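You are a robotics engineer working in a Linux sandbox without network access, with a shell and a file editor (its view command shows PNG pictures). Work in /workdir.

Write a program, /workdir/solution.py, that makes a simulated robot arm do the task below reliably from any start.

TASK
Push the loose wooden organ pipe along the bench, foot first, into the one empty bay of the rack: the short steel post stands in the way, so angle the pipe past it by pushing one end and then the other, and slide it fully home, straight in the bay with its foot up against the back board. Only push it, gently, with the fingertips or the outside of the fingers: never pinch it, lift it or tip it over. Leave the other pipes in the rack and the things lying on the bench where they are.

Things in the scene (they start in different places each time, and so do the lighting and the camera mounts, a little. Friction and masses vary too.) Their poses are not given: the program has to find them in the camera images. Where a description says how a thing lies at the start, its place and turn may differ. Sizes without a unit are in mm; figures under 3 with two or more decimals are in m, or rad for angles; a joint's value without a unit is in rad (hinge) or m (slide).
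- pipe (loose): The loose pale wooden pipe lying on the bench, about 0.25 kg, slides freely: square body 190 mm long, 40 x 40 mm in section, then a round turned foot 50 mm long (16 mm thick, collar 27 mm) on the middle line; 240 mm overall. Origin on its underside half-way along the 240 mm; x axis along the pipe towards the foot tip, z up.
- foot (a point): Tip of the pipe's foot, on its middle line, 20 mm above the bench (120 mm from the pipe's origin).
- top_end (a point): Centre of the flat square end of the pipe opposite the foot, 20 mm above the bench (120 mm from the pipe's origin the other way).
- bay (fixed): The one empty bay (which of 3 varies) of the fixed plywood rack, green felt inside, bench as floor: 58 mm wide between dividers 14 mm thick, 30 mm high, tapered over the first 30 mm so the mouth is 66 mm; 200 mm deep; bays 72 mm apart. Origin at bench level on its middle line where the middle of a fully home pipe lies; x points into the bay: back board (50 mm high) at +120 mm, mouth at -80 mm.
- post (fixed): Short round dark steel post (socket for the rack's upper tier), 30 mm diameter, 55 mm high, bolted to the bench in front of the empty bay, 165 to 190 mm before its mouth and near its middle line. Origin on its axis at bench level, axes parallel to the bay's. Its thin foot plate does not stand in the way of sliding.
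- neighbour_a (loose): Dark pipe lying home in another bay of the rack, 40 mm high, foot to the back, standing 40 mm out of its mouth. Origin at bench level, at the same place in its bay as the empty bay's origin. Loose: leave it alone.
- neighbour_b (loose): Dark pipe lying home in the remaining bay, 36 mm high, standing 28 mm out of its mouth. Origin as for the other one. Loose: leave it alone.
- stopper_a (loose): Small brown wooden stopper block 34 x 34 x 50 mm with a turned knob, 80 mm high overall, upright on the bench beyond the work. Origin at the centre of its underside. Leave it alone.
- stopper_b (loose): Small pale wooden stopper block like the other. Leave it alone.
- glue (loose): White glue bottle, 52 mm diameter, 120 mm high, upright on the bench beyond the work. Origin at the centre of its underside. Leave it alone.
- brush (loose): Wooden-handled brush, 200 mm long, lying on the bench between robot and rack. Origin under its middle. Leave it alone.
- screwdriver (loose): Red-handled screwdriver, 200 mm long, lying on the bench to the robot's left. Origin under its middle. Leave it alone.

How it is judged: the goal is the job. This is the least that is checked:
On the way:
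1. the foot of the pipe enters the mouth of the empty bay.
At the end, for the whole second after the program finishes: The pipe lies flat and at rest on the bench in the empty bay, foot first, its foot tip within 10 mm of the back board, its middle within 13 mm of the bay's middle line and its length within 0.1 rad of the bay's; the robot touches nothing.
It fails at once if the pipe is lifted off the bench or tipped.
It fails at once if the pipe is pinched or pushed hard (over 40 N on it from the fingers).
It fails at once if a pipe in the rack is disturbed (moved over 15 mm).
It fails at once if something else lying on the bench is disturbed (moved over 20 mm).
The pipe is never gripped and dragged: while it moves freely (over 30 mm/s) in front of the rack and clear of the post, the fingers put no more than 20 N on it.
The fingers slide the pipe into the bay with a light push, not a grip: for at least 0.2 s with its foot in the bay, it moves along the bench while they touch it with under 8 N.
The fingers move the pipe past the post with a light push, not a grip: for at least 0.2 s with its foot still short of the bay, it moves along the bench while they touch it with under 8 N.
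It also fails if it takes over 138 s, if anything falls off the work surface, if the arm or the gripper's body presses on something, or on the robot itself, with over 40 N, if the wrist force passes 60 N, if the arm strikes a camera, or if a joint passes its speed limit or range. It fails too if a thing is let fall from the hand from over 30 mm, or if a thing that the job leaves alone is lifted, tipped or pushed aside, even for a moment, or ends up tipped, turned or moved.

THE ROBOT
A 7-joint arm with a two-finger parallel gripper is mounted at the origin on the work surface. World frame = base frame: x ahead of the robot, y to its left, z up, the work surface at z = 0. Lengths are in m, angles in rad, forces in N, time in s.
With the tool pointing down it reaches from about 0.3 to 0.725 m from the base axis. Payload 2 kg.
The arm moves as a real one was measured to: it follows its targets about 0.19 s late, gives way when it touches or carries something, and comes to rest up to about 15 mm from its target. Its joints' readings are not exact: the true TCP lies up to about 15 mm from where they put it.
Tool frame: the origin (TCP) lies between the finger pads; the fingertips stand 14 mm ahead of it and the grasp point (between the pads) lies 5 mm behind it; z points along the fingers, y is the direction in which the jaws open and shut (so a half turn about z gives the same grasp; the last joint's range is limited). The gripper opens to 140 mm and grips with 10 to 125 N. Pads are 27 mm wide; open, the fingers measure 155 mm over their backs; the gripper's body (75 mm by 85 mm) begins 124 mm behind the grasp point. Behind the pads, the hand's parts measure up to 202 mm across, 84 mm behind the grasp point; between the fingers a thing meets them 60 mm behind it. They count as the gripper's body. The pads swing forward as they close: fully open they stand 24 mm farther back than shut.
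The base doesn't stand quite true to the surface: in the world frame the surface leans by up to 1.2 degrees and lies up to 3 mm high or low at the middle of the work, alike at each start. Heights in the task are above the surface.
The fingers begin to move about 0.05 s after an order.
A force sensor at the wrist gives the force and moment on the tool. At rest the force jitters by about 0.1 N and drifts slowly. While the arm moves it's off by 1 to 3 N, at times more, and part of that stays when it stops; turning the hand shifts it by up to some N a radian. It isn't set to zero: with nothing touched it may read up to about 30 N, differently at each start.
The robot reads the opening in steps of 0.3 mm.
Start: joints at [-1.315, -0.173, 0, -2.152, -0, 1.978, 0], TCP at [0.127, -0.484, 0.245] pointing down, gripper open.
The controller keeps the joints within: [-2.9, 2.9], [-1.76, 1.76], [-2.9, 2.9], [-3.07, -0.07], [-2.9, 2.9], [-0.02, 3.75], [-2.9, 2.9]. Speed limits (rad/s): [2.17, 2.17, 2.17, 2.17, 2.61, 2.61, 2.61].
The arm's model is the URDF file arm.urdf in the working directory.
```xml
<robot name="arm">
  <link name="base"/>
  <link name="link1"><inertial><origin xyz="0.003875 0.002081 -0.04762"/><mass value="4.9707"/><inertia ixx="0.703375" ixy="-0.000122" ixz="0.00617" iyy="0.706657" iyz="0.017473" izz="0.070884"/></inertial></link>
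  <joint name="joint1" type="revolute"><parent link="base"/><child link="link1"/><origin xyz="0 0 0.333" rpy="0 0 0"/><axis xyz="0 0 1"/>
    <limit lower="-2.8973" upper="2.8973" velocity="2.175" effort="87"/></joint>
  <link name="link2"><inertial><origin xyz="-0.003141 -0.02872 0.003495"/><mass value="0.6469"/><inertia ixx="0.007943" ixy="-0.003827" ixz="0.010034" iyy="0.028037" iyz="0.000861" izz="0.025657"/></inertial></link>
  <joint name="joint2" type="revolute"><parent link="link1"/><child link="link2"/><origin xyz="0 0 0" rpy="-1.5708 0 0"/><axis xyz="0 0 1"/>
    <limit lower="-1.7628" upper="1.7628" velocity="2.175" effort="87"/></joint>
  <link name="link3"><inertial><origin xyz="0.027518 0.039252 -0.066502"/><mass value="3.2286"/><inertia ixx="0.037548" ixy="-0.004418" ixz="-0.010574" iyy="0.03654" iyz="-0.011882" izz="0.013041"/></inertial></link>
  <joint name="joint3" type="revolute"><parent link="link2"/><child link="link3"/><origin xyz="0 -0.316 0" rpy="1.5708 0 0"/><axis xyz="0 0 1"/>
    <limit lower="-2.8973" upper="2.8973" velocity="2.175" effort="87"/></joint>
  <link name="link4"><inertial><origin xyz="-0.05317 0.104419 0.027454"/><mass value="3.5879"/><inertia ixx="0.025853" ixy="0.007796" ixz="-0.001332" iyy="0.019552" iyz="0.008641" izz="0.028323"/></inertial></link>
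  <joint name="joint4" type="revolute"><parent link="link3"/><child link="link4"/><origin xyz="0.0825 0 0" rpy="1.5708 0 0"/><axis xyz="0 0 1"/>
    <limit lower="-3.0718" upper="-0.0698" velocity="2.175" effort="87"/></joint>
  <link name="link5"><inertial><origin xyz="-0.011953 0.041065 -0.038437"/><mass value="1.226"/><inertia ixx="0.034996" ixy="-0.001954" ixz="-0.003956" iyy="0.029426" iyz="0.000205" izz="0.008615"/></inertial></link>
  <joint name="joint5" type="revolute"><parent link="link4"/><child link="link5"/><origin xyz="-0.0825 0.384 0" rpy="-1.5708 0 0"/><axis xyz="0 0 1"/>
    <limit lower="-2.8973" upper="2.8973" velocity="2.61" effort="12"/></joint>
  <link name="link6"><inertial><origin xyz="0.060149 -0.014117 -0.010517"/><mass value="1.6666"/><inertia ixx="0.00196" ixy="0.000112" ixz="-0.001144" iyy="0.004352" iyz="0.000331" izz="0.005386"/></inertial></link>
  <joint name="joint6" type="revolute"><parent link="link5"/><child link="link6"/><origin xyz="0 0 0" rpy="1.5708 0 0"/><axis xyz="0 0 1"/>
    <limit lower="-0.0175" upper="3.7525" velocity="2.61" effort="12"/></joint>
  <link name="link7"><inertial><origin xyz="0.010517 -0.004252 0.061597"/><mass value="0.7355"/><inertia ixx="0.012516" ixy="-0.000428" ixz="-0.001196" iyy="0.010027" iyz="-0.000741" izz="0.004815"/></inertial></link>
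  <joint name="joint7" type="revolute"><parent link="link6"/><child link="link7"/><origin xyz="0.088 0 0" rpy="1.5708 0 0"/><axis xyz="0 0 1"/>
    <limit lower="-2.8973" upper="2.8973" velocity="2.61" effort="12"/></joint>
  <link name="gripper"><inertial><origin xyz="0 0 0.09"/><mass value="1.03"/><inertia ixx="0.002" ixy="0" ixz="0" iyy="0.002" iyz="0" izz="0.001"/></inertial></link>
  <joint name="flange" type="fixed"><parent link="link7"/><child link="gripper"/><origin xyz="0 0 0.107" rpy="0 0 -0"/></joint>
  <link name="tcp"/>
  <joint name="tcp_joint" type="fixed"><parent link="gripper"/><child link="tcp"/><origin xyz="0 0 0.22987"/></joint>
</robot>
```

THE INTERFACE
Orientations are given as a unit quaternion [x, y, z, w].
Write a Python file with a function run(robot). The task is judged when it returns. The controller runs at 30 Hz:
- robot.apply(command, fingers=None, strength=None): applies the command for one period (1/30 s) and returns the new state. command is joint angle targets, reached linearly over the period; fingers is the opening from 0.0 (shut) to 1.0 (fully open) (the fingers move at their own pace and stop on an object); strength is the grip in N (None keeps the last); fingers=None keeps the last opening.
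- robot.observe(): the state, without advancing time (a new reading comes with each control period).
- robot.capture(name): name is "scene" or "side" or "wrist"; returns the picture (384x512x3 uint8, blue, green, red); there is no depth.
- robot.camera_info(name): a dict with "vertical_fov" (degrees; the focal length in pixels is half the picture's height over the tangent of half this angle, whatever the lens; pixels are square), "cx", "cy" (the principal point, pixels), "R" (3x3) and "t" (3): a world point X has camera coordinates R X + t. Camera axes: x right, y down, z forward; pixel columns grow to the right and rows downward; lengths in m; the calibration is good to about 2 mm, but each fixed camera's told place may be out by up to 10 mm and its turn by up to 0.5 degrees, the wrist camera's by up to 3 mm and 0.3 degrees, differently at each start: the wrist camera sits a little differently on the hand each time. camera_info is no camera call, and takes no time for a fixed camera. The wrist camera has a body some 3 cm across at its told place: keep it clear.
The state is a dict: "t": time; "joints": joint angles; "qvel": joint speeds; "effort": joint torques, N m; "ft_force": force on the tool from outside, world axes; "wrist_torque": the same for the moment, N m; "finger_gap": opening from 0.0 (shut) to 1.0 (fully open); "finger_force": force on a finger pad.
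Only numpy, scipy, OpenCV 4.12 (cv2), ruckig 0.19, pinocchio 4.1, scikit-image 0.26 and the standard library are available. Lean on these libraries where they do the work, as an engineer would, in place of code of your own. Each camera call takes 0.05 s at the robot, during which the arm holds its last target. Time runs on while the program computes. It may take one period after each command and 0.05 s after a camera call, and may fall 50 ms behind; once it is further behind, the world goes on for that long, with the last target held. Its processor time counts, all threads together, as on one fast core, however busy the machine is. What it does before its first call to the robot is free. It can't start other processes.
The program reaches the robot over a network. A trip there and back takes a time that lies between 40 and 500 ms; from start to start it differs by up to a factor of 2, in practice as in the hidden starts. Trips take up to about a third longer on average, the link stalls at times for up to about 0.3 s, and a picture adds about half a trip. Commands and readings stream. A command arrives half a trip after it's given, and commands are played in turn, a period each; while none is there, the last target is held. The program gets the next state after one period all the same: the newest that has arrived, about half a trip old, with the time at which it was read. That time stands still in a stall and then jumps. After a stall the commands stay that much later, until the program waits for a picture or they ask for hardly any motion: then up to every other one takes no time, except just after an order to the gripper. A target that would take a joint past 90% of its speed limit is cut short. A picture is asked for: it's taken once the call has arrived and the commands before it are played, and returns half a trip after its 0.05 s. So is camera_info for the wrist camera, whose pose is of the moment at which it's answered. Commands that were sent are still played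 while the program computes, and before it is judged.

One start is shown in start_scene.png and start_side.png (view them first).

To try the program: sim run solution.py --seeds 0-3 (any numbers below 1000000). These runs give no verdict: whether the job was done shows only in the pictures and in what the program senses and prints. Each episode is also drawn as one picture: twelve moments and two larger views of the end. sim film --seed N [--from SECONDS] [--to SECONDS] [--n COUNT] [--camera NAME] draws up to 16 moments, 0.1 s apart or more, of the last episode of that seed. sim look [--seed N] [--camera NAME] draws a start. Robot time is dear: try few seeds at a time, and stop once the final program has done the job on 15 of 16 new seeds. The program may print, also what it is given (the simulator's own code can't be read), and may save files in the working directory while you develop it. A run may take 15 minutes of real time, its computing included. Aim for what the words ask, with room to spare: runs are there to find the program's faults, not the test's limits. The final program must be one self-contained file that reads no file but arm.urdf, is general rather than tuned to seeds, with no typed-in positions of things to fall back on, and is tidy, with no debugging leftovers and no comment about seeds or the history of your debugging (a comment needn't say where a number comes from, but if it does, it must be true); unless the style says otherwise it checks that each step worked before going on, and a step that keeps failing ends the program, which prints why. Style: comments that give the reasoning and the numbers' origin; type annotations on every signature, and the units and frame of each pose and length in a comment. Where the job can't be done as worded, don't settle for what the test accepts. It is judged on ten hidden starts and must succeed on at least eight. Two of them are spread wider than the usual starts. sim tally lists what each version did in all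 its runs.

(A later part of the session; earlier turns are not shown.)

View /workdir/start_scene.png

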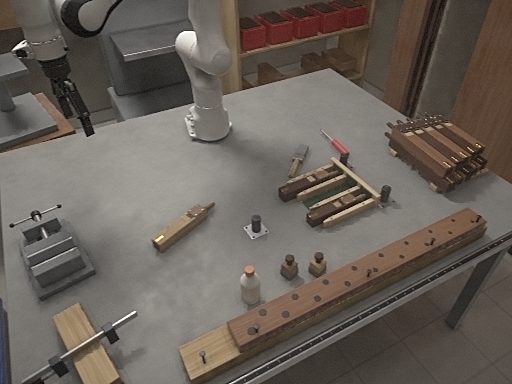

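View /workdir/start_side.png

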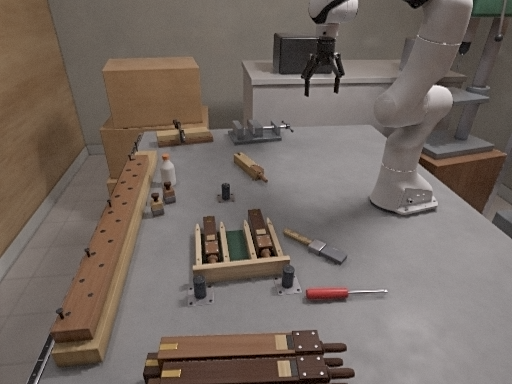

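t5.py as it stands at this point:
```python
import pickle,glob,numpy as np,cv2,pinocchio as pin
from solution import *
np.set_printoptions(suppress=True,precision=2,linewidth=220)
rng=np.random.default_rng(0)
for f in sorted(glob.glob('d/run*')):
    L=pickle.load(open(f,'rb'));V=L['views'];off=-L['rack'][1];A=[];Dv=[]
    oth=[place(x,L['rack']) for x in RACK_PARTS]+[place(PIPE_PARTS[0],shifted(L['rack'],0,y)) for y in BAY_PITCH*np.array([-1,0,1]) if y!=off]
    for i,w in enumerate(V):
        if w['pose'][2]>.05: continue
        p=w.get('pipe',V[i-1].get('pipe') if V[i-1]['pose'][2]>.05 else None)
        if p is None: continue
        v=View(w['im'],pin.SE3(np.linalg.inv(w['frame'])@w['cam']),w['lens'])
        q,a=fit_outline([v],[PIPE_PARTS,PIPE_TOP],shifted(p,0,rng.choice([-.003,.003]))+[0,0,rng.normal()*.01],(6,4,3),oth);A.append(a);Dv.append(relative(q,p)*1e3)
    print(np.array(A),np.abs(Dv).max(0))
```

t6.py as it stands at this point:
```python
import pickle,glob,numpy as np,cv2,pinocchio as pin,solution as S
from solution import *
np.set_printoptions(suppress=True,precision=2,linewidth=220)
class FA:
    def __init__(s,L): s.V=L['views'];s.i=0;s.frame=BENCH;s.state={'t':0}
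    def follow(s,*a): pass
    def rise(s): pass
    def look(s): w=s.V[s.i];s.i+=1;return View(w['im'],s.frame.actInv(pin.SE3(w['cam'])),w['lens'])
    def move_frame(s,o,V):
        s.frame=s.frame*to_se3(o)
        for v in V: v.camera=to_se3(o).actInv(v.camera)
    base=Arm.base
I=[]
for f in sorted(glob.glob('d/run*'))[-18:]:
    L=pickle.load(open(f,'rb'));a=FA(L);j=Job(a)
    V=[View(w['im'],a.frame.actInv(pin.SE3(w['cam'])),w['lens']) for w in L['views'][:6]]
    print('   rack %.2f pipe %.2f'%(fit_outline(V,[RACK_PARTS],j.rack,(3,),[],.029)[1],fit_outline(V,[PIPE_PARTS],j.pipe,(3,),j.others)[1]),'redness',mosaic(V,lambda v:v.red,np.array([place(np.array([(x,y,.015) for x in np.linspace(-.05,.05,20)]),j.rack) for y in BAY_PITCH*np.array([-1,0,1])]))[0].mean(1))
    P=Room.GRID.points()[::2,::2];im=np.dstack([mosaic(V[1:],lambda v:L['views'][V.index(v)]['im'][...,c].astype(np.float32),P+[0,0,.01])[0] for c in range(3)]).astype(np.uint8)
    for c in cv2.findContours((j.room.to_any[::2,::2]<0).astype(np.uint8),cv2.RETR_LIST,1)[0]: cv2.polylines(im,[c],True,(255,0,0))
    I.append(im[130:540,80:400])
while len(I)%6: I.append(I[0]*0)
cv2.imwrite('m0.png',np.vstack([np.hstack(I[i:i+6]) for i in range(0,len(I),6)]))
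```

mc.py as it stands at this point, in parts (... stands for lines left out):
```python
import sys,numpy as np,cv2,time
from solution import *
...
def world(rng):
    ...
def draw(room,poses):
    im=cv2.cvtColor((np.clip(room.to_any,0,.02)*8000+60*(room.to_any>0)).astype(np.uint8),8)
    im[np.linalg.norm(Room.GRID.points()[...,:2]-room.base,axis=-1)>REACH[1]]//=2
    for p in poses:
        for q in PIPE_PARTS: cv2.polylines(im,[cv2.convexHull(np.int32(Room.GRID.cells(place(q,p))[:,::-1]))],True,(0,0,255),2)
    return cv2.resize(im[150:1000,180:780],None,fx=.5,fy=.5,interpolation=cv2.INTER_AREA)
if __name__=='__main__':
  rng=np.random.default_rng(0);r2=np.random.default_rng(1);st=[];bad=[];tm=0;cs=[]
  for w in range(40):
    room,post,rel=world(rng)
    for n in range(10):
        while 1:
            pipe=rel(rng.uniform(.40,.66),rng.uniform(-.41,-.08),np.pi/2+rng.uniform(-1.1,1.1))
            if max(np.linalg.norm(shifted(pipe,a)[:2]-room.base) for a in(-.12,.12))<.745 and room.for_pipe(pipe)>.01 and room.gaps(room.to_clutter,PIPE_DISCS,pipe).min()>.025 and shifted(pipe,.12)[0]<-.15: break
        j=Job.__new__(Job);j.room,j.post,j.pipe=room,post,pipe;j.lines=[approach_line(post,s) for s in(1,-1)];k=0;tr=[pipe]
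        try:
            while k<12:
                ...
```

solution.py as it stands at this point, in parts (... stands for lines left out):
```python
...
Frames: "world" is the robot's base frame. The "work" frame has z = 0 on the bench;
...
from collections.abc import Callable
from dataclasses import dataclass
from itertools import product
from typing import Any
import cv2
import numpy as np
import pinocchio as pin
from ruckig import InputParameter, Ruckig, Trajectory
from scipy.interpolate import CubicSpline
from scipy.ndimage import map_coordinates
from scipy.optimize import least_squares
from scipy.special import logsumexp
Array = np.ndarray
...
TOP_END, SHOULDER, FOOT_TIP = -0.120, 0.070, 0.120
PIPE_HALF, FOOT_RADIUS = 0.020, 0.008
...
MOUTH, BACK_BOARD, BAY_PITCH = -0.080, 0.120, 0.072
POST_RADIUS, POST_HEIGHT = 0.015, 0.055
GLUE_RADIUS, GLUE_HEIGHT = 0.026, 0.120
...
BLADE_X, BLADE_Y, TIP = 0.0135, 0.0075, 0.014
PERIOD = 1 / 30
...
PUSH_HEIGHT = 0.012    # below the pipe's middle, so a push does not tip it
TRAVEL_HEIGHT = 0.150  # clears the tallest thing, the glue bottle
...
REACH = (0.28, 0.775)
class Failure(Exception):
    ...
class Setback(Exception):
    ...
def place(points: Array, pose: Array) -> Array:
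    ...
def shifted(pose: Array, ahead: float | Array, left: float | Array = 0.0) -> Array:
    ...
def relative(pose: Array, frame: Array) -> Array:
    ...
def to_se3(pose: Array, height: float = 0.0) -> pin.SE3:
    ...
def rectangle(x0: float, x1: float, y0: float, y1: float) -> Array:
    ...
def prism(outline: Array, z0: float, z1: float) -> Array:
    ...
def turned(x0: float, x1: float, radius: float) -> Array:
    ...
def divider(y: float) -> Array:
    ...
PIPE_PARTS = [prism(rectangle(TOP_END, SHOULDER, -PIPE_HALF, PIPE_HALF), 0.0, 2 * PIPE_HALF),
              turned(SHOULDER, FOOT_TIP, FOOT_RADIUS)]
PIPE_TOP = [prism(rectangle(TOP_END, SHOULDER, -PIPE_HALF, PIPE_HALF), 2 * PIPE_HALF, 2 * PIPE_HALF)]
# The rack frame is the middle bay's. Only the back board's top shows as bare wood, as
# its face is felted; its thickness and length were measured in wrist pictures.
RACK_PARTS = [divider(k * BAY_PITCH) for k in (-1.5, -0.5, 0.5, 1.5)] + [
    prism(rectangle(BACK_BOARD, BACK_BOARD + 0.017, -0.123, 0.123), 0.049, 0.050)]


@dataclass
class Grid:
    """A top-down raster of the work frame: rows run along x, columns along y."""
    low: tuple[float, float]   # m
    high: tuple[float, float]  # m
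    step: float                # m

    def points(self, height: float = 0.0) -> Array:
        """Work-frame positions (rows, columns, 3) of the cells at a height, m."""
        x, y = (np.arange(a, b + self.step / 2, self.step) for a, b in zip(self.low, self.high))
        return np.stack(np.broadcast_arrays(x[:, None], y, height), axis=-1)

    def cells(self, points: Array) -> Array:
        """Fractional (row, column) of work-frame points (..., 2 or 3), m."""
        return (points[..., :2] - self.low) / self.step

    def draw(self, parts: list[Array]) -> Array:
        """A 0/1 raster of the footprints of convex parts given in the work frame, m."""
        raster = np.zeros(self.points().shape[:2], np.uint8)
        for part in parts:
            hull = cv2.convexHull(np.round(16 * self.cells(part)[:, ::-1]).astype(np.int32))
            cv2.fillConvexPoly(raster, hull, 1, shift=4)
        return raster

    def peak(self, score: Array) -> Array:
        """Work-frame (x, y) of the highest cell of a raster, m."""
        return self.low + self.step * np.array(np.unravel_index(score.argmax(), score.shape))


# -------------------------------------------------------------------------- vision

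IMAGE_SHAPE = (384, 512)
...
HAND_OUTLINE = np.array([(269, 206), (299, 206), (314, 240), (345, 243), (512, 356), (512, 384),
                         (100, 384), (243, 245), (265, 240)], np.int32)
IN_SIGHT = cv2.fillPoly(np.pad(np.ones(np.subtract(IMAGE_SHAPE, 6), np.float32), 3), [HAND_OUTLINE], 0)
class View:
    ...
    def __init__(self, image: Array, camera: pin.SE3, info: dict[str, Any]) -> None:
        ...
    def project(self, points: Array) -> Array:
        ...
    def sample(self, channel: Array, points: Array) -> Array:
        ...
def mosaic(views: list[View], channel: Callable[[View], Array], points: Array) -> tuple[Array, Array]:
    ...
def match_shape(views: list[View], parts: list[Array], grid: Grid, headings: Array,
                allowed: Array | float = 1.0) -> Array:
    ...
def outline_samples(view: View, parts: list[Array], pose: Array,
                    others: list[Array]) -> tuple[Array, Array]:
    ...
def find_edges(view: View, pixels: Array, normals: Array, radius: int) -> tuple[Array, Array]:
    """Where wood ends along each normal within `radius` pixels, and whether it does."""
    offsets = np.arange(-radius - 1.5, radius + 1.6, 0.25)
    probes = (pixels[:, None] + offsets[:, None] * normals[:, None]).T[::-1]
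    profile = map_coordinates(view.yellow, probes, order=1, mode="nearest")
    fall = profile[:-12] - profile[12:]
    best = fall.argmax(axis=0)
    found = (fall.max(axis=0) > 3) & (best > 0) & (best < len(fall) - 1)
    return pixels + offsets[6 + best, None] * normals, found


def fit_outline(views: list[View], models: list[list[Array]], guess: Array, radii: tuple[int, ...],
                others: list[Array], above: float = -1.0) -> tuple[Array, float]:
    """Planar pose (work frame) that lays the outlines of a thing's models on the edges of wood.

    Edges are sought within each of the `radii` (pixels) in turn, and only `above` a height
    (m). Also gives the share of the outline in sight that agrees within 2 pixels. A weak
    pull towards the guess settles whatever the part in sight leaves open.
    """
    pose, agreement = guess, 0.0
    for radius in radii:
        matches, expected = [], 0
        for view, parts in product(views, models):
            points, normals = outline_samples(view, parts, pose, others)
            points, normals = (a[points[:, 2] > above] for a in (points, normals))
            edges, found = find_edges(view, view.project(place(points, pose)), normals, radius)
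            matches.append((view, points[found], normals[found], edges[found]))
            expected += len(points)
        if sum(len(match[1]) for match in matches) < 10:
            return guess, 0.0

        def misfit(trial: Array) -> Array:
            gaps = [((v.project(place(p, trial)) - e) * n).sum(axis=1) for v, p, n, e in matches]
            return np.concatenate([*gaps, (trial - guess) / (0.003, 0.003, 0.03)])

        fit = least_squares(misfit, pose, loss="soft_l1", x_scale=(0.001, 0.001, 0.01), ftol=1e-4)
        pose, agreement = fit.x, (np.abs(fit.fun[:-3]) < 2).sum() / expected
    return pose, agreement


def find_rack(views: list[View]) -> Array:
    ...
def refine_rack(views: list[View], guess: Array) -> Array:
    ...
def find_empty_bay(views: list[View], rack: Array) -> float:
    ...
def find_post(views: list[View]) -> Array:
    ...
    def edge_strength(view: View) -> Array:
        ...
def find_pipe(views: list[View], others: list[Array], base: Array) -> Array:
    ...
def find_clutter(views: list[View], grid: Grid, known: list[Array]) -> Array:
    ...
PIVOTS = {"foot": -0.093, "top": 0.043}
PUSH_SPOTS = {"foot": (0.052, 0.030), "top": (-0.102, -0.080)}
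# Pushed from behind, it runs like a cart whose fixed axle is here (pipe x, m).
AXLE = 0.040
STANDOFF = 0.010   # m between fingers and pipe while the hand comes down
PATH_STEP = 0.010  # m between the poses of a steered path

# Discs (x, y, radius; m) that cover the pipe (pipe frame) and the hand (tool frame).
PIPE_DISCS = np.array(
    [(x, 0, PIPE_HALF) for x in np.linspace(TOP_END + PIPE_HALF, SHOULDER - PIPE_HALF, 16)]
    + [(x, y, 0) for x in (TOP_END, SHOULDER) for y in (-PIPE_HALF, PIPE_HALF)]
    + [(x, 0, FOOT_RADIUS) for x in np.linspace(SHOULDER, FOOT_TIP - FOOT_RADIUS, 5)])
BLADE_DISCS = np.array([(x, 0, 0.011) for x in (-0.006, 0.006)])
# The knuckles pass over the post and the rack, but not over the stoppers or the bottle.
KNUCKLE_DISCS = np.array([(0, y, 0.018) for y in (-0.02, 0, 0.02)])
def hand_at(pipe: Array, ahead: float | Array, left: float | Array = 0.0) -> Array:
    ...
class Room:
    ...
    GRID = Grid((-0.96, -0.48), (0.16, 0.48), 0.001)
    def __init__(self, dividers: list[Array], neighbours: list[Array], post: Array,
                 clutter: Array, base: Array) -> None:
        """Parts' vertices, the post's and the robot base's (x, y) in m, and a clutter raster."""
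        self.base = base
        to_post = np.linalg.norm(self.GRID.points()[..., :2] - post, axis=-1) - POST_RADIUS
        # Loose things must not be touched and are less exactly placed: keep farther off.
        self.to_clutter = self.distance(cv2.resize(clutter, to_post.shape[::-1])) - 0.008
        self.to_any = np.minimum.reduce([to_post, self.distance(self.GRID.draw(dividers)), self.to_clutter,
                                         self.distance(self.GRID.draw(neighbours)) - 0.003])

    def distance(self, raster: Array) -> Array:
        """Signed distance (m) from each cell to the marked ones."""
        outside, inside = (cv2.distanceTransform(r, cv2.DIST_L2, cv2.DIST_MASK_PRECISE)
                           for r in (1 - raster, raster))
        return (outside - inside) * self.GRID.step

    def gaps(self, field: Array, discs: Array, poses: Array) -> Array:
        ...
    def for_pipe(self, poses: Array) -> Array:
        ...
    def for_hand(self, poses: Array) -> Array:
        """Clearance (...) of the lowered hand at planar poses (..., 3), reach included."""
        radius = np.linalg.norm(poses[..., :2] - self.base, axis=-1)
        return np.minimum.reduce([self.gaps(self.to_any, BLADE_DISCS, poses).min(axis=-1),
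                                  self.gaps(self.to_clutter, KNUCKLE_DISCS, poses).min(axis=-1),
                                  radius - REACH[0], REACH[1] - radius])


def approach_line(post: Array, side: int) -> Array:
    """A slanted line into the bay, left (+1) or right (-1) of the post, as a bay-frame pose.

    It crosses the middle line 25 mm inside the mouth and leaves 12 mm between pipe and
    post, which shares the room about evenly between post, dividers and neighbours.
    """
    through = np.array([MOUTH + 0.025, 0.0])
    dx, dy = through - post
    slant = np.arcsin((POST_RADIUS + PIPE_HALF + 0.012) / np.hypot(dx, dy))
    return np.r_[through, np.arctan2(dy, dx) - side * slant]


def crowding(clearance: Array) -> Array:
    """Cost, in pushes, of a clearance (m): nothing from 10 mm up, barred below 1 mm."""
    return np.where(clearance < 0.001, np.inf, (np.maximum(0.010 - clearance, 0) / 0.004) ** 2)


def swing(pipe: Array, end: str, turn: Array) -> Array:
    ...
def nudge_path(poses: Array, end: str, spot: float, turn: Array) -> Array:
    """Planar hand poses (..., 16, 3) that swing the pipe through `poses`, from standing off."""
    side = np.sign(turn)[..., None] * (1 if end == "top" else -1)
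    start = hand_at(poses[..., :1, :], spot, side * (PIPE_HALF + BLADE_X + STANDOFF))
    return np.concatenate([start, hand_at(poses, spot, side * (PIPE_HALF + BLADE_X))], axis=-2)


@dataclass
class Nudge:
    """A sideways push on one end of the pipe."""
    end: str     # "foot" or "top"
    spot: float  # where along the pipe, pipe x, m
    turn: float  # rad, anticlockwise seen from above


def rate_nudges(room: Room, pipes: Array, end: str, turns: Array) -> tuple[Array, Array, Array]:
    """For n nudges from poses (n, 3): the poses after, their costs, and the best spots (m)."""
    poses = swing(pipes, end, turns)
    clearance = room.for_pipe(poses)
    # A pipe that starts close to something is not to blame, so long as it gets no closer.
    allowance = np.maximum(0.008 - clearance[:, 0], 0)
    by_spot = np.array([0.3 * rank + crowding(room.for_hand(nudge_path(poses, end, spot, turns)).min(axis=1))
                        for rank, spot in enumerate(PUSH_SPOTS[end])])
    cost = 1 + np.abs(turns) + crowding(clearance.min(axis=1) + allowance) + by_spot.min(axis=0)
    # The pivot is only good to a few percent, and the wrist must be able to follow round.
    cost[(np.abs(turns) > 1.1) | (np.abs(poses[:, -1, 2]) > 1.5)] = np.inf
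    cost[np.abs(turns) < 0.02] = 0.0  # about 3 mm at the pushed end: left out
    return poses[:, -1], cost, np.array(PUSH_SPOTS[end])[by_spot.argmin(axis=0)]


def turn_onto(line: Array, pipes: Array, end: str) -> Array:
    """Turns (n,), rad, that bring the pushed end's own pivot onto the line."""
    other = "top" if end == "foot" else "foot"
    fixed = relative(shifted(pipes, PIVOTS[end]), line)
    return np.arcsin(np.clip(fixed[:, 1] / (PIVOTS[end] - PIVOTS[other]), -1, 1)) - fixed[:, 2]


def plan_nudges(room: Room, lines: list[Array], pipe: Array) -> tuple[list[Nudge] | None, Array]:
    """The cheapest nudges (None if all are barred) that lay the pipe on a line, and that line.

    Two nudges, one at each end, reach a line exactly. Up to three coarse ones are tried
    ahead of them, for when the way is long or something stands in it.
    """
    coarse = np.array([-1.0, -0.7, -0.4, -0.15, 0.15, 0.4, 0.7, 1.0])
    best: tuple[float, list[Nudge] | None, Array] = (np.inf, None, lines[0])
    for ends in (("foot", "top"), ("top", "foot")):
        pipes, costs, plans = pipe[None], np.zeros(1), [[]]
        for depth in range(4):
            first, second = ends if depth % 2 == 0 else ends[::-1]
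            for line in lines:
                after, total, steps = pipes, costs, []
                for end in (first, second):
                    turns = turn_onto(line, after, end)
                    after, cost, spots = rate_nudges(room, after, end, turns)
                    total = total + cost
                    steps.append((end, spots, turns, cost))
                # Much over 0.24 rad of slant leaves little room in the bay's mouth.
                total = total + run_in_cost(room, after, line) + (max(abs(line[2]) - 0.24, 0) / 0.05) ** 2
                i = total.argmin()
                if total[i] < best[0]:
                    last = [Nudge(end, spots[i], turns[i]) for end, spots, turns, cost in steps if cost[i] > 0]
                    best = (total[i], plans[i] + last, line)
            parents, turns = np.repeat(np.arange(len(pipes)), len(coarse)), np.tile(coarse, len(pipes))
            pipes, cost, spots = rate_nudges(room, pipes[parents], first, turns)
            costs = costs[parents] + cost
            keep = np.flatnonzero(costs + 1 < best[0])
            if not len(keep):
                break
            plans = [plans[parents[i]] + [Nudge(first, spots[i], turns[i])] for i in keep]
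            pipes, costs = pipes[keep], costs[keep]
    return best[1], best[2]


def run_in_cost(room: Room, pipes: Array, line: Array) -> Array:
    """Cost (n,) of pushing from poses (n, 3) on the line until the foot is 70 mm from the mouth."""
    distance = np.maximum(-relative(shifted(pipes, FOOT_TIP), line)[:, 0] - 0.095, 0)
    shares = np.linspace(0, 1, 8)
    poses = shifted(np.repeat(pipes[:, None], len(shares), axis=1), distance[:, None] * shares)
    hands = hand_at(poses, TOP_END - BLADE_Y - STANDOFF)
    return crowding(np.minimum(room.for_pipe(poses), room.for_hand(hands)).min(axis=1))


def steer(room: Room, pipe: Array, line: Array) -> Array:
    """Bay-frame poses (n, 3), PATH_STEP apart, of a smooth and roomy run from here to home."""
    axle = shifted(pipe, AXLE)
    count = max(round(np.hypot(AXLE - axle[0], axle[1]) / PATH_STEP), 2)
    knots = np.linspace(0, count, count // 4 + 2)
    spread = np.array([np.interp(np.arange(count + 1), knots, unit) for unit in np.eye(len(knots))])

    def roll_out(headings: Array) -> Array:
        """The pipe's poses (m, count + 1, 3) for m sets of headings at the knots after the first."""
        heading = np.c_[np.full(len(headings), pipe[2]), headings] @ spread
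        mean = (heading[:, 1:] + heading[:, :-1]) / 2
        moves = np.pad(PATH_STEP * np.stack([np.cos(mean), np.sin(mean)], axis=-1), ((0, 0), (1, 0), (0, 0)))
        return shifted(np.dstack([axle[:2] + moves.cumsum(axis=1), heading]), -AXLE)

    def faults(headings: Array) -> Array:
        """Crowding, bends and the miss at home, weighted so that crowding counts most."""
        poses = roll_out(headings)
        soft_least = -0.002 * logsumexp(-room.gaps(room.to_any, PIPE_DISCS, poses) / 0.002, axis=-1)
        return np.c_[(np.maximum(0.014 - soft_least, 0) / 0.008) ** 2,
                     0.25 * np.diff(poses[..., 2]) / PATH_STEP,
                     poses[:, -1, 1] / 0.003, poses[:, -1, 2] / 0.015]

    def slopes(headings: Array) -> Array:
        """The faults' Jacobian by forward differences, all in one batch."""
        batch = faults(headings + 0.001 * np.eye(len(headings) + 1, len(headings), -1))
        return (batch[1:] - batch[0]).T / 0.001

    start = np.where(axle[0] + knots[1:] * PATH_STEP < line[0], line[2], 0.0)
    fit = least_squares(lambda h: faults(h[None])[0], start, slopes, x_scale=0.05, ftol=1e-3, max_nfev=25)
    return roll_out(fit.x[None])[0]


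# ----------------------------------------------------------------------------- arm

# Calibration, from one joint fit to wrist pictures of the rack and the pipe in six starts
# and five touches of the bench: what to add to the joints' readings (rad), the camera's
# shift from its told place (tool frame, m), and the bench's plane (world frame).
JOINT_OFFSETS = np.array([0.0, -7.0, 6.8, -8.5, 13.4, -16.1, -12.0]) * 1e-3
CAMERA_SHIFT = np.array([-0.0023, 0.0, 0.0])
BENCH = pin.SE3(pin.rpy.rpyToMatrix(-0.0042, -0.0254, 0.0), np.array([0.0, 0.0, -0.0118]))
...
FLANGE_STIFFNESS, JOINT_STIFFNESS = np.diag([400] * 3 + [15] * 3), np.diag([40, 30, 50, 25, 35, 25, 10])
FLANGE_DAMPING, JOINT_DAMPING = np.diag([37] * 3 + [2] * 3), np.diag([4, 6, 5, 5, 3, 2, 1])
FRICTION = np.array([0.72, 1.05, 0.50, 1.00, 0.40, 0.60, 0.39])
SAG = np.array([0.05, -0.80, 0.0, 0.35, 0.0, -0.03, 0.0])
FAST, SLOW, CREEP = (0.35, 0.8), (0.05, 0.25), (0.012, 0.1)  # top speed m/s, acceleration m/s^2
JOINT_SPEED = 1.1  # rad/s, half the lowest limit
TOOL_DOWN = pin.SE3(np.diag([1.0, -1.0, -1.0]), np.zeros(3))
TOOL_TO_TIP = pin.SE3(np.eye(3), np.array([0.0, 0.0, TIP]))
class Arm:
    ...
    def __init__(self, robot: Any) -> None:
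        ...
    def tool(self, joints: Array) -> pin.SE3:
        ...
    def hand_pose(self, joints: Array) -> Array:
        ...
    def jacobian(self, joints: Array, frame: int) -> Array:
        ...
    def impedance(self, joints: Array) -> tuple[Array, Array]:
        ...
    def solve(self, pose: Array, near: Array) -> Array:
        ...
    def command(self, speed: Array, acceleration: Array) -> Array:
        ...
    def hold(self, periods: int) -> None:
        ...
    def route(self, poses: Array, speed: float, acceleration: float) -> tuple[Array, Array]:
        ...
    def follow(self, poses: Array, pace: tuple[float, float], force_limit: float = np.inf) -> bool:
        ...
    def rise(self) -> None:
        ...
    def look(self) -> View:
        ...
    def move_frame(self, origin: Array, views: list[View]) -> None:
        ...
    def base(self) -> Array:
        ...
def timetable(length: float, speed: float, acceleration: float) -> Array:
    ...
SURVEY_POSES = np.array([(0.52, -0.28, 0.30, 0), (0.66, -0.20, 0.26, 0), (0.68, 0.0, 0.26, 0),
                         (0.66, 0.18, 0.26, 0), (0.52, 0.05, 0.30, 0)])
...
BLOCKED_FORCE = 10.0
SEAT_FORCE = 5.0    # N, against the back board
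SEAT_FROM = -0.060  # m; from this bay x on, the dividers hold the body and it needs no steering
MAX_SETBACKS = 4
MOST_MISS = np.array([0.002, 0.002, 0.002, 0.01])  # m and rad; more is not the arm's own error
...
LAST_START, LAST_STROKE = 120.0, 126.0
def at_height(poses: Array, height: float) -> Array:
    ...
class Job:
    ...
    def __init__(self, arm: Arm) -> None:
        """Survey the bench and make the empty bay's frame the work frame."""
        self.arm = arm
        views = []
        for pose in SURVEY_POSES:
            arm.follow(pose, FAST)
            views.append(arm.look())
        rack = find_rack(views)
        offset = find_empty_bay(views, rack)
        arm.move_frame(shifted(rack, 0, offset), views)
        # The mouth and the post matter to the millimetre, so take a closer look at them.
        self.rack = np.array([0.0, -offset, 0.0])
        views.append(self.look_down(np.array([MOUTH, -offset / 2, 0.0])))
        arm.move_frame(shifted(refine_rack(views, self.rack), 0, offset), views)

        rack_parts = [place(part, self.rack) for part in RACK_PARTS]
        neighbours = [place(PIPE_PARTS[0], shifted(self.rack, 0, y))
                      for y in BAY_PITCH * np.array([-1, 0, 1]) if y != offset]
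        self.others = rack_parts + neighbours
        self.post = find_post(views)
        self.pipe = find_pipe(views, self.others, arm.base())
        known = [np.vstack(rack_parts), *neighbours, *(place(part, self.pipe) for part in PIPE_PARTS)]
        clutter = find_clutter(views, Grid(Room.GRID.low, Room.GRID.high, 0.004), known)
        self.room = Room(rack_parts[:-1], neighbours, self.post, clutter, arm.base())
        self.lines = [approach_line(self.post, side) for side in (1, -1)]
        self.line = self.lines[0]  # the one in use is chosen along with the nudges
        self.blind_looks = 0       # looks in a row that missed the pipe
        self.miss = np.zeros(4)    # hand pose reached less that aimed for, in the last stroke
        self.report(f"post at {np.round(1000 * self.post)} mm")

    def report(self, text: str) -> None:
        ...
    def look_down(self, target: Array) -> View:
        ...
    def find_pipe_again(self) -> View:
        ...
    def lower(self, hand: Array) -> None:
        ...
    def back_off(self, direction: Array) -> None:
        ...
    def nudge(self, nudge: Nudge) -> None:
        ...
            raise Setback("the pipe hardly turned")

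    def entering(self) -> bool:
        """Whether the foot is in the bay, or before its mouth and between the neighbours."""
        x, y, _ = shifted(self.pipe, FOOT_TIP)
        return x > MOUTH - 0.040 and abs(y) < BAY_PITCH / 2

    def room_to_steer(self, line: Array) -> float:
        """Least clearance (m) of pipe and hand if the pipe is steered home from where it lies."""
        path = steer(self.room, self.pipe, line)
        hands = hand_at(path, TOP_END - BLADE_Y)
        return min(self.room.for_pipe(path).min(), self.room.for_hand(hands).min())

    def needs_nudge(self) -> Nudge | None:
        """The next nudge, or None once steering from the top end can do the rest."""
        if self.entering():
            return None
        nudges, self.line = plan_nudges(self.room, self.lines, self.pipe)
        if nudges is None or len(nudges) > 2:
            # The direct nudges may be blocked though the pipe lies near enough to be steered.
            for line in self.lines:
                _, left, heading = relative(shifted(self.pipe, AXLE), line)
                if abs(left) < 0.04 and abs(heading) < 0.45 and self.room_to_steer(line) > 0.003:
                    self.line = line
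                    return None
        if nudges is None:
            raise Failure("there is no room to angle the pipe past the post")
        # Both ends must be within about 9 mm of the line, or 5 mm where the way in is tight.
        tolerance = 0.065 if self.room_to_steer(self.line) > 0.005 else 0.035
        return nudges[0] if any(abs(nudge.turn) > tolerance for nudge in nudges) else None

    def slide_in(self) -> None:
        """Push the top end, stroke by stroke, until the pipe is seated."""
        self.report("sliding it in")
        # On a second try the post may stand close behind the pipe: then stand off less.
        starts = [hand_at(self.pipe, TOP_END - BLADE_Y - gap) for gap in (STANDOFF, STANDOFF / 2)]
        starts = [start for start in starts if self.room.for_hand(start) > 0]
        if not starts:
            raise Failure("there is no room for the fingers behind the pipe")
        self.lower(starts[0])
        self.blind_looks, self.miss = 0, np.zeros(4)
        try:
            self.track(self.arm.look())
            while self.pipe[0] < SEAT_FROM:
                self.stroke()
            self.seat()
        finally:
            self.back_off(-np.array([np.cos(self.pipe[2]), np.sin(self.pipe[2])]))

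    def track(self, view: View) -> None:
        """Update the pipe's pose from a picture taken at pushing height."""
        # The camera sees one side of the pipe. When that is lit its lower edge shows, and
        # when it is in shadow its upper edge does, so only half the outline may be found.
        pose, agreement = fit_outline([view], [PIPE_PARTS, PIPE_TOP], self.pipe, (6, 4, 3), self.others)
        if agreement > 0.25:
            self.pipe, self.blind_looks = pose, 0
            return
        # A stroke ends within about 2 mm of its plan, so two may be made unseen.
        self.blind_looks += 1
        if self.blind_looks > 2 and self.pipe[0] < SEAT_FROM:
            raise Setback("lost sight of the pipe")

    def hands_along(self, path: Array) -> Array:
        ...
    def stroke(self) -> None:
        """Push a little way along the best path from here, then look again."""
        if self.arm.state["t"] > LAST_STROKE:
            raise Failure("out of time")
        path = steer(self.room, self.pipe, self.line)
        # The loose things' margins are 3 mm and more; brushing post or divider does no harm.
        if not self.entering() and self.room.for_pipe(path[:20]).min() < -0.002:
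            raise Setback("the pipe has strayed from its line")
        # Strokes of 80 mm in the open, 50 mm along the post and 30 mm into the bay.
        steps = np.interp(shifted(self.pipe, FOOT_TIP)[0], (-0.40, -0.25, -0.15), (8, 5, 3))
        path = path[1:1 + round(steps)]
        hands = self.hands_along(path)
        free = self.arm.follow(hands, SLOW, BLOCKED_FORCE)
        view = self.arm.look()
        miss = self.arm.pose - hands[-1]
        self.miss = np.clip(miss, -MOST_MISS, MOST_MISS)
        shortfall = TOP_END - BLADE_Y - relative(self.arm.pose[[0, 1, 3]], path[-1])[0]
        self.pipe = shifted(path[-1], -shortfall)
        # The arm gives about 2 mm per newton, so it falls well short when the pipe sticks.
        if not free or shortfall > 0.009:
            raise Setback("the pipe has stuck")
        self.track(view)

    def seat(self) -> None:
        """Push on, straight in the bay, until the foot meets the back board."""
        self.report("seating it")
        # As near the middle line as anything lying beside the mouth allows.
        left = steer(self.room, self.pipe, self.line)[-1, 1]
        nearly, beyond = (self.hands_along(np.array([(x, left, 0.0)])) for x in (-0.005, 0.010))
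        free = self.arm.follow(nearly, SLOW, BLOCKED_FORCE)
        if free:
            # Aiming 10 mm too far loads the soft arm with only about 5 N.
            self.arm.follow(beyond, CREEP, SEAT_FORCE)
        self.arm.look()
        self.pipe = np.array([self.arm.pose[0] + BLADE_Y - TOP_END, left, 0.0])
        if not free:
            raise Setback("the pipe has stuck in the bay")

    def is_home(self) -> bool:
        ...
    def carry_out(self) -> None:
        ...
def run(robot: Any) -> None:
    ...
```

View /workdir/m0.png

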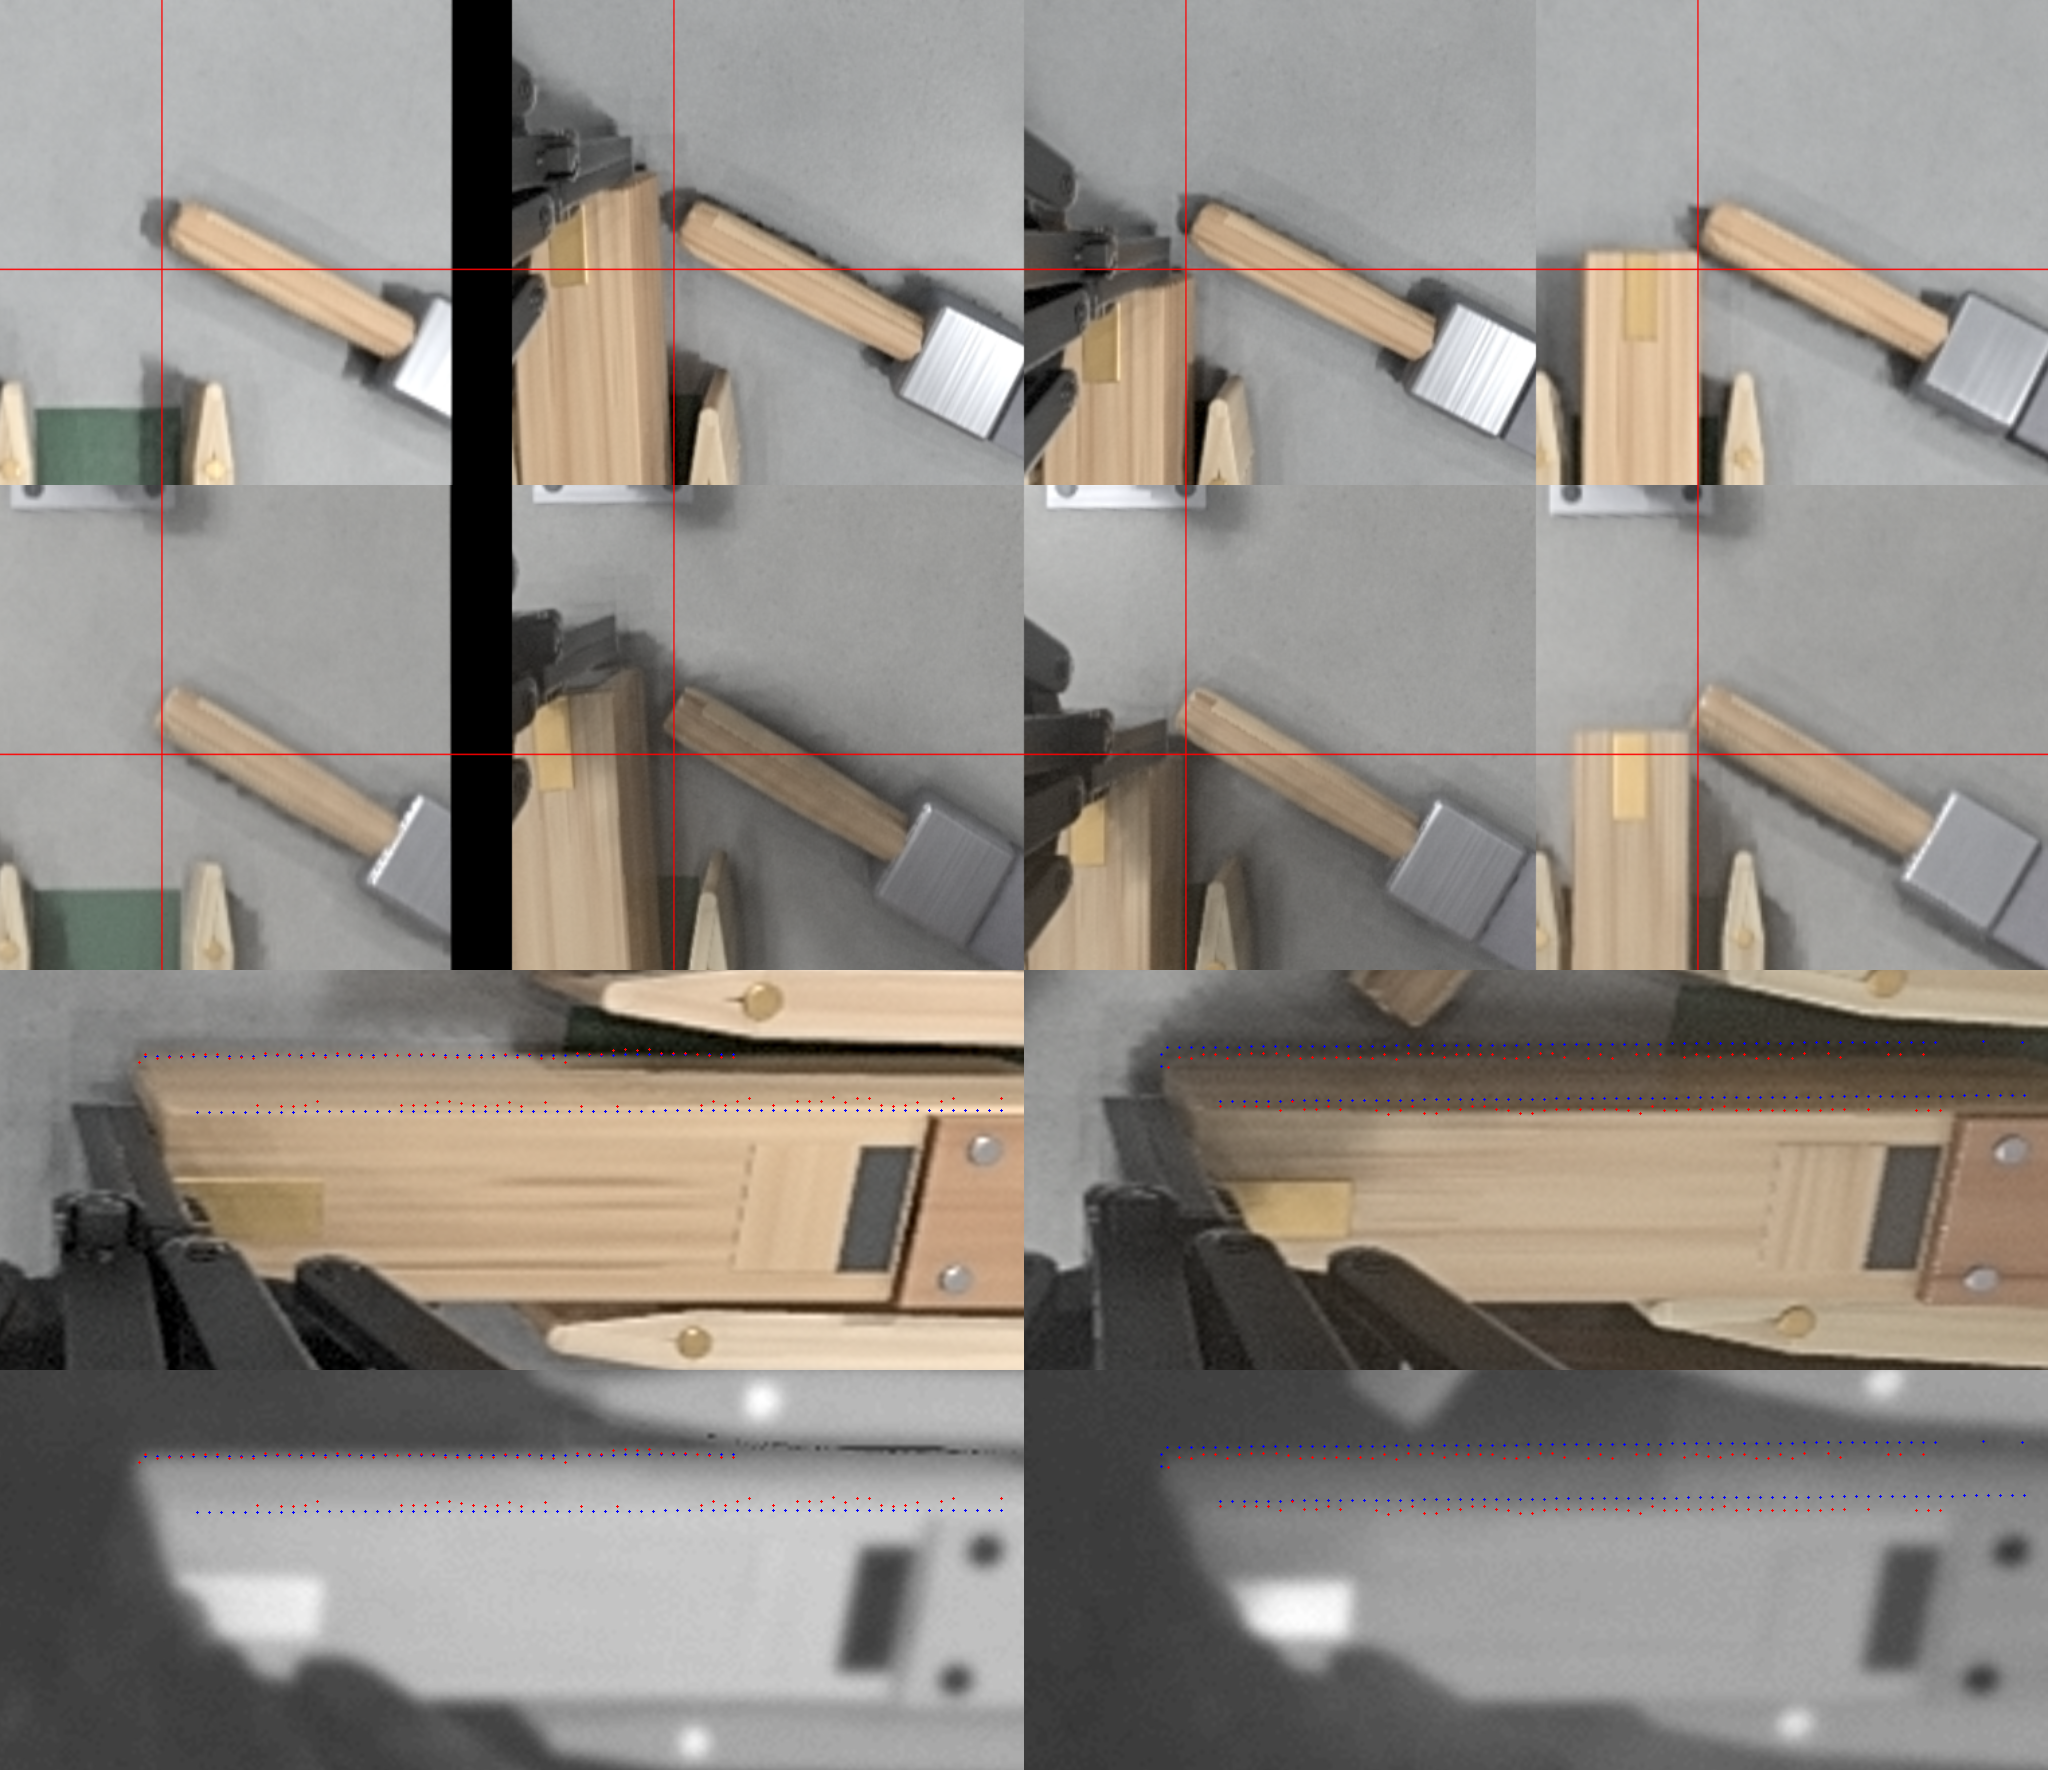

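```bash
cd /workdir; python3 - <<'E'
s=open('solution.py').read()
def rep(a,b,n=1):
    global s
    assert s.count(a)==n,a
    s=s.replace(a,b)
rep('''    """Where wood ends along each normal within `radius` pixels, and whether it does."""''','''    """Where wood ends along each normal within `radius` pixels, and how surely (0 to 1)."""''')
rep('''    found = (fall.max(axis=0) > 3) & (best > 0) & (best < len(fall) - 1)
    return pixels + offsets[6 + best, None] * normals, found
''','''    # Grain and noise make falls of some 3 grey levels; an edge in good light, 10 or more.
    sureness = np.clip((fall.max(axis=0) - 3) / 7, 0, 1) * (best > 0) * (best < len(fall) - 1)
    return pixels + offsets[6 + best, None] * normals, sureness
''')
rep('''            edges, found = find_edges(view, view.project(place(points, pose)), normals, radius)
            matches.append((view, points[found], normals[found], edges[found]))
''','''            edges, sureness = find_edges(view, view.project(place(points, pose)), normals, radius)
            matches.append((view, *(a[sureness > 0] for a in (points, normals, edges, sureness))))
''')
rep('''        if sum(len(match[1]) for match in matches) < 10:
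''','''        weights = np.concatenate([match[-1] for match in matches])
        if len(weights) < 10:
''')
rep('''            gaps = [((v.project(place(p, trial)) - e) * n).sum(axis=1) for v, p, n, e in matches]
            return np.concatenate([*gaps, (trial - guess) / (0.003, 0.003, 0.03)])
''','''            """Weighted distances (pixels) from outline to edges, then the pull to the guess."""
            gaps = [((v.project(place(p, trial)) - e) * n).sum(axis=1) for v, p, n, e, _ in matches]
            return np.r_[weights * np.concatenate(gaps), (trial - guess) / (0.002, 0.002, 0.02)]
''')
rep('(np.abs(fit.fun[:-3]) < 2).sum()','(np.abs(fit.fun[:-3]) < 2 * weights).sum()')
rep('''(6, 4, 3), self.others)
        if agreement > 0.25:
''','''(5, 4, 3), self.others)
        # A partial fit is believed only if it is close to where the blade must have left it.
        if agreement > (0.25 if abs(pose[2] - self.pipe[2]) < 0.025 else 0.7):
''')
a=s.index('def approach_line(');b=s.index('def crowding(')
s=s[:a]+'''@dataclass
class Lane:
    """A slanted way into the bay, on one side of the post."""
    line: Array       # a planar pose on it, pointing along it, bay frame
    clearance: float  # the least on the best run from the post to home, m


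def find_lanes(room: Room, post: Array) -> list[Lane]:
    """The usable lanes to the left and right of the post at bay-frame (x, y), m.

    A lane crosses the middle line 25 mm inside the mouth and leaves 12 mm between pipe and
    post, which shares the room about evenly between post, dividers and neighbours.
    """
    through = np.array([MOUTH + 0.025, 0.0])
    dx, dy = through - post
    slant = np.arcsin((POST_RADIUS + PIPE_HALF + 0.012) / np.hypot(dx, dy))
    lines = [np.r_[through, np.arctan2(dy, dx) + side * slant] for side in (-1, 1)]
    lanes = [Lane(line, room_to_steer(room, shifted(line, -dx - SHOULDER), line)) for line in lines]
    # Past the margin and the blur of the outlines, the pipe would shove something aside.
    lanes = [lane for lane in lanes if lane.clearance > -CLUTTER_MARGIN - 0.005]
    if not lanes:
        raise Failure("something lies in the way on both sides of the post")
    return lanes


'''+s[b:]
rep('''# Discs (x, y, radius; m)''','''# Loose things must not be touched and are less exactly placed, so they are given a berth, m.
CLUTTER_MARGIN, NEIGHBOUR_MARGIN = 0.008, 0.003

# Discs (x, y, radius; m)''')
a=s.index('        # Loose things must not be touched and are less exactly placed: keep');b=s.index('    def distance(')
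s=s[:a]+'''        self.to_clutter = self.distance(cv2.resize(clutter, to_post.shape[::-1])) - CLUTTER_MARGIN
        self.to_any = np.minimum.reduce([to_post, self.distance(self.GRID.draw(dividers)), self.to_clutter,
                                         self.distance(self.GRID.draw(neighbours)) - NEIGHBOUR_MARGIN])

'''+s[b:]
rep('''def plan_nudges(room: Room, lines: list[Array], pipe: Array) -> tuple[list[Nudge] | None, Array]:
    """The cheapest nudges (None if all are barred) that lay the pipe on a line, and that line.
''','''def plan_nudges(room: Room, lanes: list[Lane], pipe: Array) -> tuple[list[Nudge] | None, Lane]:
    """The cheapest nudges (None if all are barred) that lay the pipe in a lane, and that lane.
''')
rep('best: tuple[float, list[Nudge] | None, Array] = (np.inf, None, lines[0])','best: tuple[float, list[Nudge] | None, Lane] = (np.inf, None, lanes[0])')
rep('''            for line in lines:
                after, total, steps = pipes, costs, []
''','''            for lane in lanes:
                # A lane with 3 mm to spare instead of 6 is as bad as one more push.
                after, total, steps = pipes, costs + (max(0.006 - lane.clearance, 0) / 0.003) ** 2, []
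''')
rep('turn_onto(line, after, end)','turn_onto(lane.line, after, end)')
rep('''                # Much over 0.24 rad of slant leaves little room in the bay's mouth.
                total = total + run_in_cost(room, after, line) + (max(abs(line[2]) - 0.24, 0) / 0.05) ** 2
''','''                total = total + run_in_cost(room, after, lane.line)
''')
rep('plans[i] + last, line)','plans[i] + last, lane)')
rep('''until the foot is 70 mm from the mouth."""
    distance = np.maximum(-relative(shifted(pipes, FOOT_TIP), line)[:, 0] - 0.095, 0)''','''until the body is about at the post."""
    distance = np.maximum(-relative(shifted(pipes, SHOULDER), line)[:, 0] - 0.200, 0)''')
rep('''    return roll_out(fit.x[None])[0]
''','''    return roll_out(fit.x[None])[0]


def room_to_steer(room: Room, pipe: Array, line: Array) -> float:
    """Least clearance (m) of pipe and hand when the pipe is steered home from a bay-frame pose."""
    path = steer(room, pipe, line)
    return min(room.for_pipe(path).min(), room.for_hand(hand_at(path, TOP_END - BLADE_Y)).min())
''')
a=s.index('    def room_to_steer(');b=s.index('    def slide_in(')
s=s[:a]+'''    def needs_nudge(self) -> Nudge | None:
        """Choose the lane, and give the next nudge, or None once steering can do the rest."""
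        if self.entering():
            return None
        nudges, self.lane = plan_nudges(self.room, self.lanes, self.pipe)
        if nudges is None or len(nudges) > 2:
            # The direct nudges may be blocked though the pipe lies near enough to be steered.
            for lane in self.lanes:
                _, left, heading = relative(shifted(self.pipe, AXLE), lane.line)
                if (abs(left) < 0.04 and abs(heading) < 0.45
                        and room_to_steer(self.room, self.pipe, lane.line) > 0.003):
                    self.lane = lane
                    return None
        if nudges is None:
            raise Failure("there is no room to angle the pipe past the post")
        # Both ends must be within about 9 mm of the line, or 5 mm where the way in is tight.
        tolerance = 0.065 if room_to_steer(self.room, self.pipe, self.lane.line) > 0.005 else 0.035
        return nudges[0] if any(abs(nudge.turn) > tolerance for nudge in nudges) else None

'''+s[b:]
rep('''        self.lines = [approach_line(self.post, side) for side in (1, -1)]
        self.line = self.lines[0]  # the one in use is chosen along with the nudges
''','''        self.lanes = find_lanes(self.room, self.post)
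        self.lane = self.lanes[0]  # the one in use is chosen along with the nudges
''')
rep('steer(self.room, self.pipe, self.line)','steer(self.room, self.pipe, self.lane.line)',2)
rep('''        # The loose things' margins are 3 mm and more; brushing post or divider does no harm.
        if not self.entering() and self.room.for_pipe(path[:20]).min() < -0.002:
''','''        # Brushing the post or a divider does no harm, and the loose things have their berth.
        if not self.entering() and self.room.for_pipe(path).min() < min(self.lane.clearance, 0) - 0.003:
''')
rep('''self.report(f"post at {np.round(1000 * self.post)} mm")''','''self.report(f"post at {np.round(1000 * self.post)} mm, "
                    f"room in the lanes {np.round([1000 * lane.clearance for lane in self.lanes])} mm")''')
open('solution.py','w').write(s)
E
sed -i 's/e\[f\]/e[f>0]/' dbg.py; sed -i 's/(6,4,3),oth/(5,4,3),oth/' t5.py; sed -i 's/j.lines=\[approach_line(post,s) for s in(1,-1)\];//; s/j.line)/j.lane.line)/g; s/^            while k<12:/            j.lanes=find_lanes(room,post)\n            while k<12:/' mc.py; python3 t5.py; python3 t6.py; python3 mc.py
```

```text
[0.89 0.83 0.81 0.81 0.89 0.86 0.85 0.8  0.7  0.67 0.71 0.59] [ 0.48  0.97 10.53]
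[0.87 0.91 0.95 0.94 0.93 0.92 0.8  0.79 0.83 0.81] [0.21 0.5  5.13]
[0.91 0.84 0.92 0.95 0.92 0.95 0.91 0.87 0.92 0.93] [0.4  1.12 8.83]
[0.7  0.66 0.65 0.7  0.56 0.67 0.52 0.59 0.59 0.48] [0.74 1.39 8.67]
[0.98 0.96 0.97 0.89 0.91 0.95 0.96 0.94 0.96 0.95 0.96 0.93 0.94 0.93 0.95] [0.99 0.88 6.15]
[0.96 0.95 0.95 0.94 0.94 0.95 0.96 0.96 0.99 0.99 0.83 0.66] [1.06 0.71 7.11]
[0.72 0.7  0.71 0.71 0.71 0.68 0.88 0.85 0.87] [ 1.19  1.35 14.8 ]
[0.98 0.97 0.98 0.95 0.97 0.96 0.97 0.96 0.95 0.99 0.95 0.99] [1.06 0.52 4.74]
[0.83 0.86 0.89 0.87 0.95] [0.29 1.03 5.03]
[0.87 0.87 0.88 0.89 0.85 0.89 0.86 0.79 0.57] [0.7  0.45 5.54]
[0.96 0.97 0.98 0.96 0.92 0.91 0.95 0.96 0.94 0.92 0.93 0.94] [0.56 0.42 4.17]
[0.9  0.8  0.83 0.73 0.8  0.73 0.69 0.71 0.66 0.69 0.74 0.73 0.85 0.41 0.88] [0.56 7.34 6.43]
[0.85 0.94 0.93 0.94 0.88 0.95 0.9  0.94 0.88] [0.57 0.49 5.84]
[0.76 0.75 0.76 0.77 0.75 0.76 0.79 0.64 0.52 0.52 0.57 0.56] [0.54 0.09 1.59]
  0.0 s  pipe (-434, 71) mm +0.236 rad  post at [-265.   -6.] mm, room in the lanes [7. 6.] mm
   rack 0.97 pipe 0.98 redness [ 20.21 -16.66  19.42]
  0.0 s  pipe (-381, -85) mm -0.078 rad  post at [-253.   -2.] mm, room in the lanes [6. 6.] mm
   rack 0.91 pipe 0.99 redness [ 22.43  20.89 -16.6 ]
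  0.0 s  pipe (-355, 89) mm +0.518 rad  post at [-255.    5.] mm, room in the lanes [5.] mm
   rack 0.93 pipe 0.99 redness [-13.45  20.87  22.42]
  0.0 s  pipe (-335, -83) mm +0.068 rad  post at [-244.   -8.] mm, room in the lanes [ 1. -4.] mm
   rack 0.91 pipe 0.98 redness [ 22.23 -10.32  23.15]
  0.0 s  pipe (-622, 109) mm +0.115 rad  post at [-256.   12.] mm, room in the lanes [3. 7.] mm
   rack 0.91 pipe 0.98 redness [-17.93  23.43  22.7 ]
  0.0 s  pipe (-416, 51) mm -0.719 rad  post at [-255.    3.] mm, room in the lanes [6. 7.] mm
   rack 0.90 pipe 0.98 redness [ 25.29  25.25 -14.65]
  0.0 s  pipe (-297, 166) mm +0.657 rad  post at [-253.   -4.] mm, room in the lanes [6.] mm
   rack 0.95 pipe 0.93 redness [ 21.78 -16.83  20.43]
  0.0 s  pipe (-452, 23) mm +0.676 rad  post at [-251.    1.] mm, room in the lanes [6. 6.] mm
   rack 0.94 pipe 0.93 redness [ 25.45 -10.16  23.15]
  0.0 s  pipe (-648, -97) mm -1.072 rad  post at [-245.   -6.] mm, room in the lanes [-0.] mm
   rack 0.88 pipe 0.83 redness [ 16.25  17.28 -17.26]
  0.0 s  pipe (-270, -63) mm -0.308 rad  post at [-261.   11.] mm, room in the lanes [4. 7.] mm
   rack 0.84 pipe 0.96 redness [-21.09  22.24  22.45]
  0.0 s  pipe (-475, -89) mm +0.301 rad  post at [-263.    7.] mm, room in the lanes [6. 7.] mm
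   rack 0.92 pipe 0.97 redness [ 23.3  -19.19  23.31]
  0.0 s  pipe (-648, -97) mm -1.072 rad  post at [-245.   -6.] mm, room in the lanes [-1.] mm
   rack 0.88 pipe 0.83 redness [ 16.23  17.27 -17.25]
  0.0 s  pipe (-316, 128) mm +0.967 rad  post at [-269.  -10.] mm, room in the lanes [7.] mm
   rack 0.95 pipe 0.98 redness [ 23.52 -12.82  25.28]
  0.0 s  pipe (-394, -171) mm +0.226 rad  post at [-265.    9.] mm, room in the lanes [2.] mm
   rack 0.95 pipe 0.99 redness [ 23.94  24.69 -19.67]
poor 8 0.006046462478669457 [-0.251  0.   ] [-0.055  0.    -0.244]
[  1  36 233  90  28   5   1   0   1   0   0   0   0   5] 0.3675971320000002 [0.202 1.948 4.855 6.503]
```

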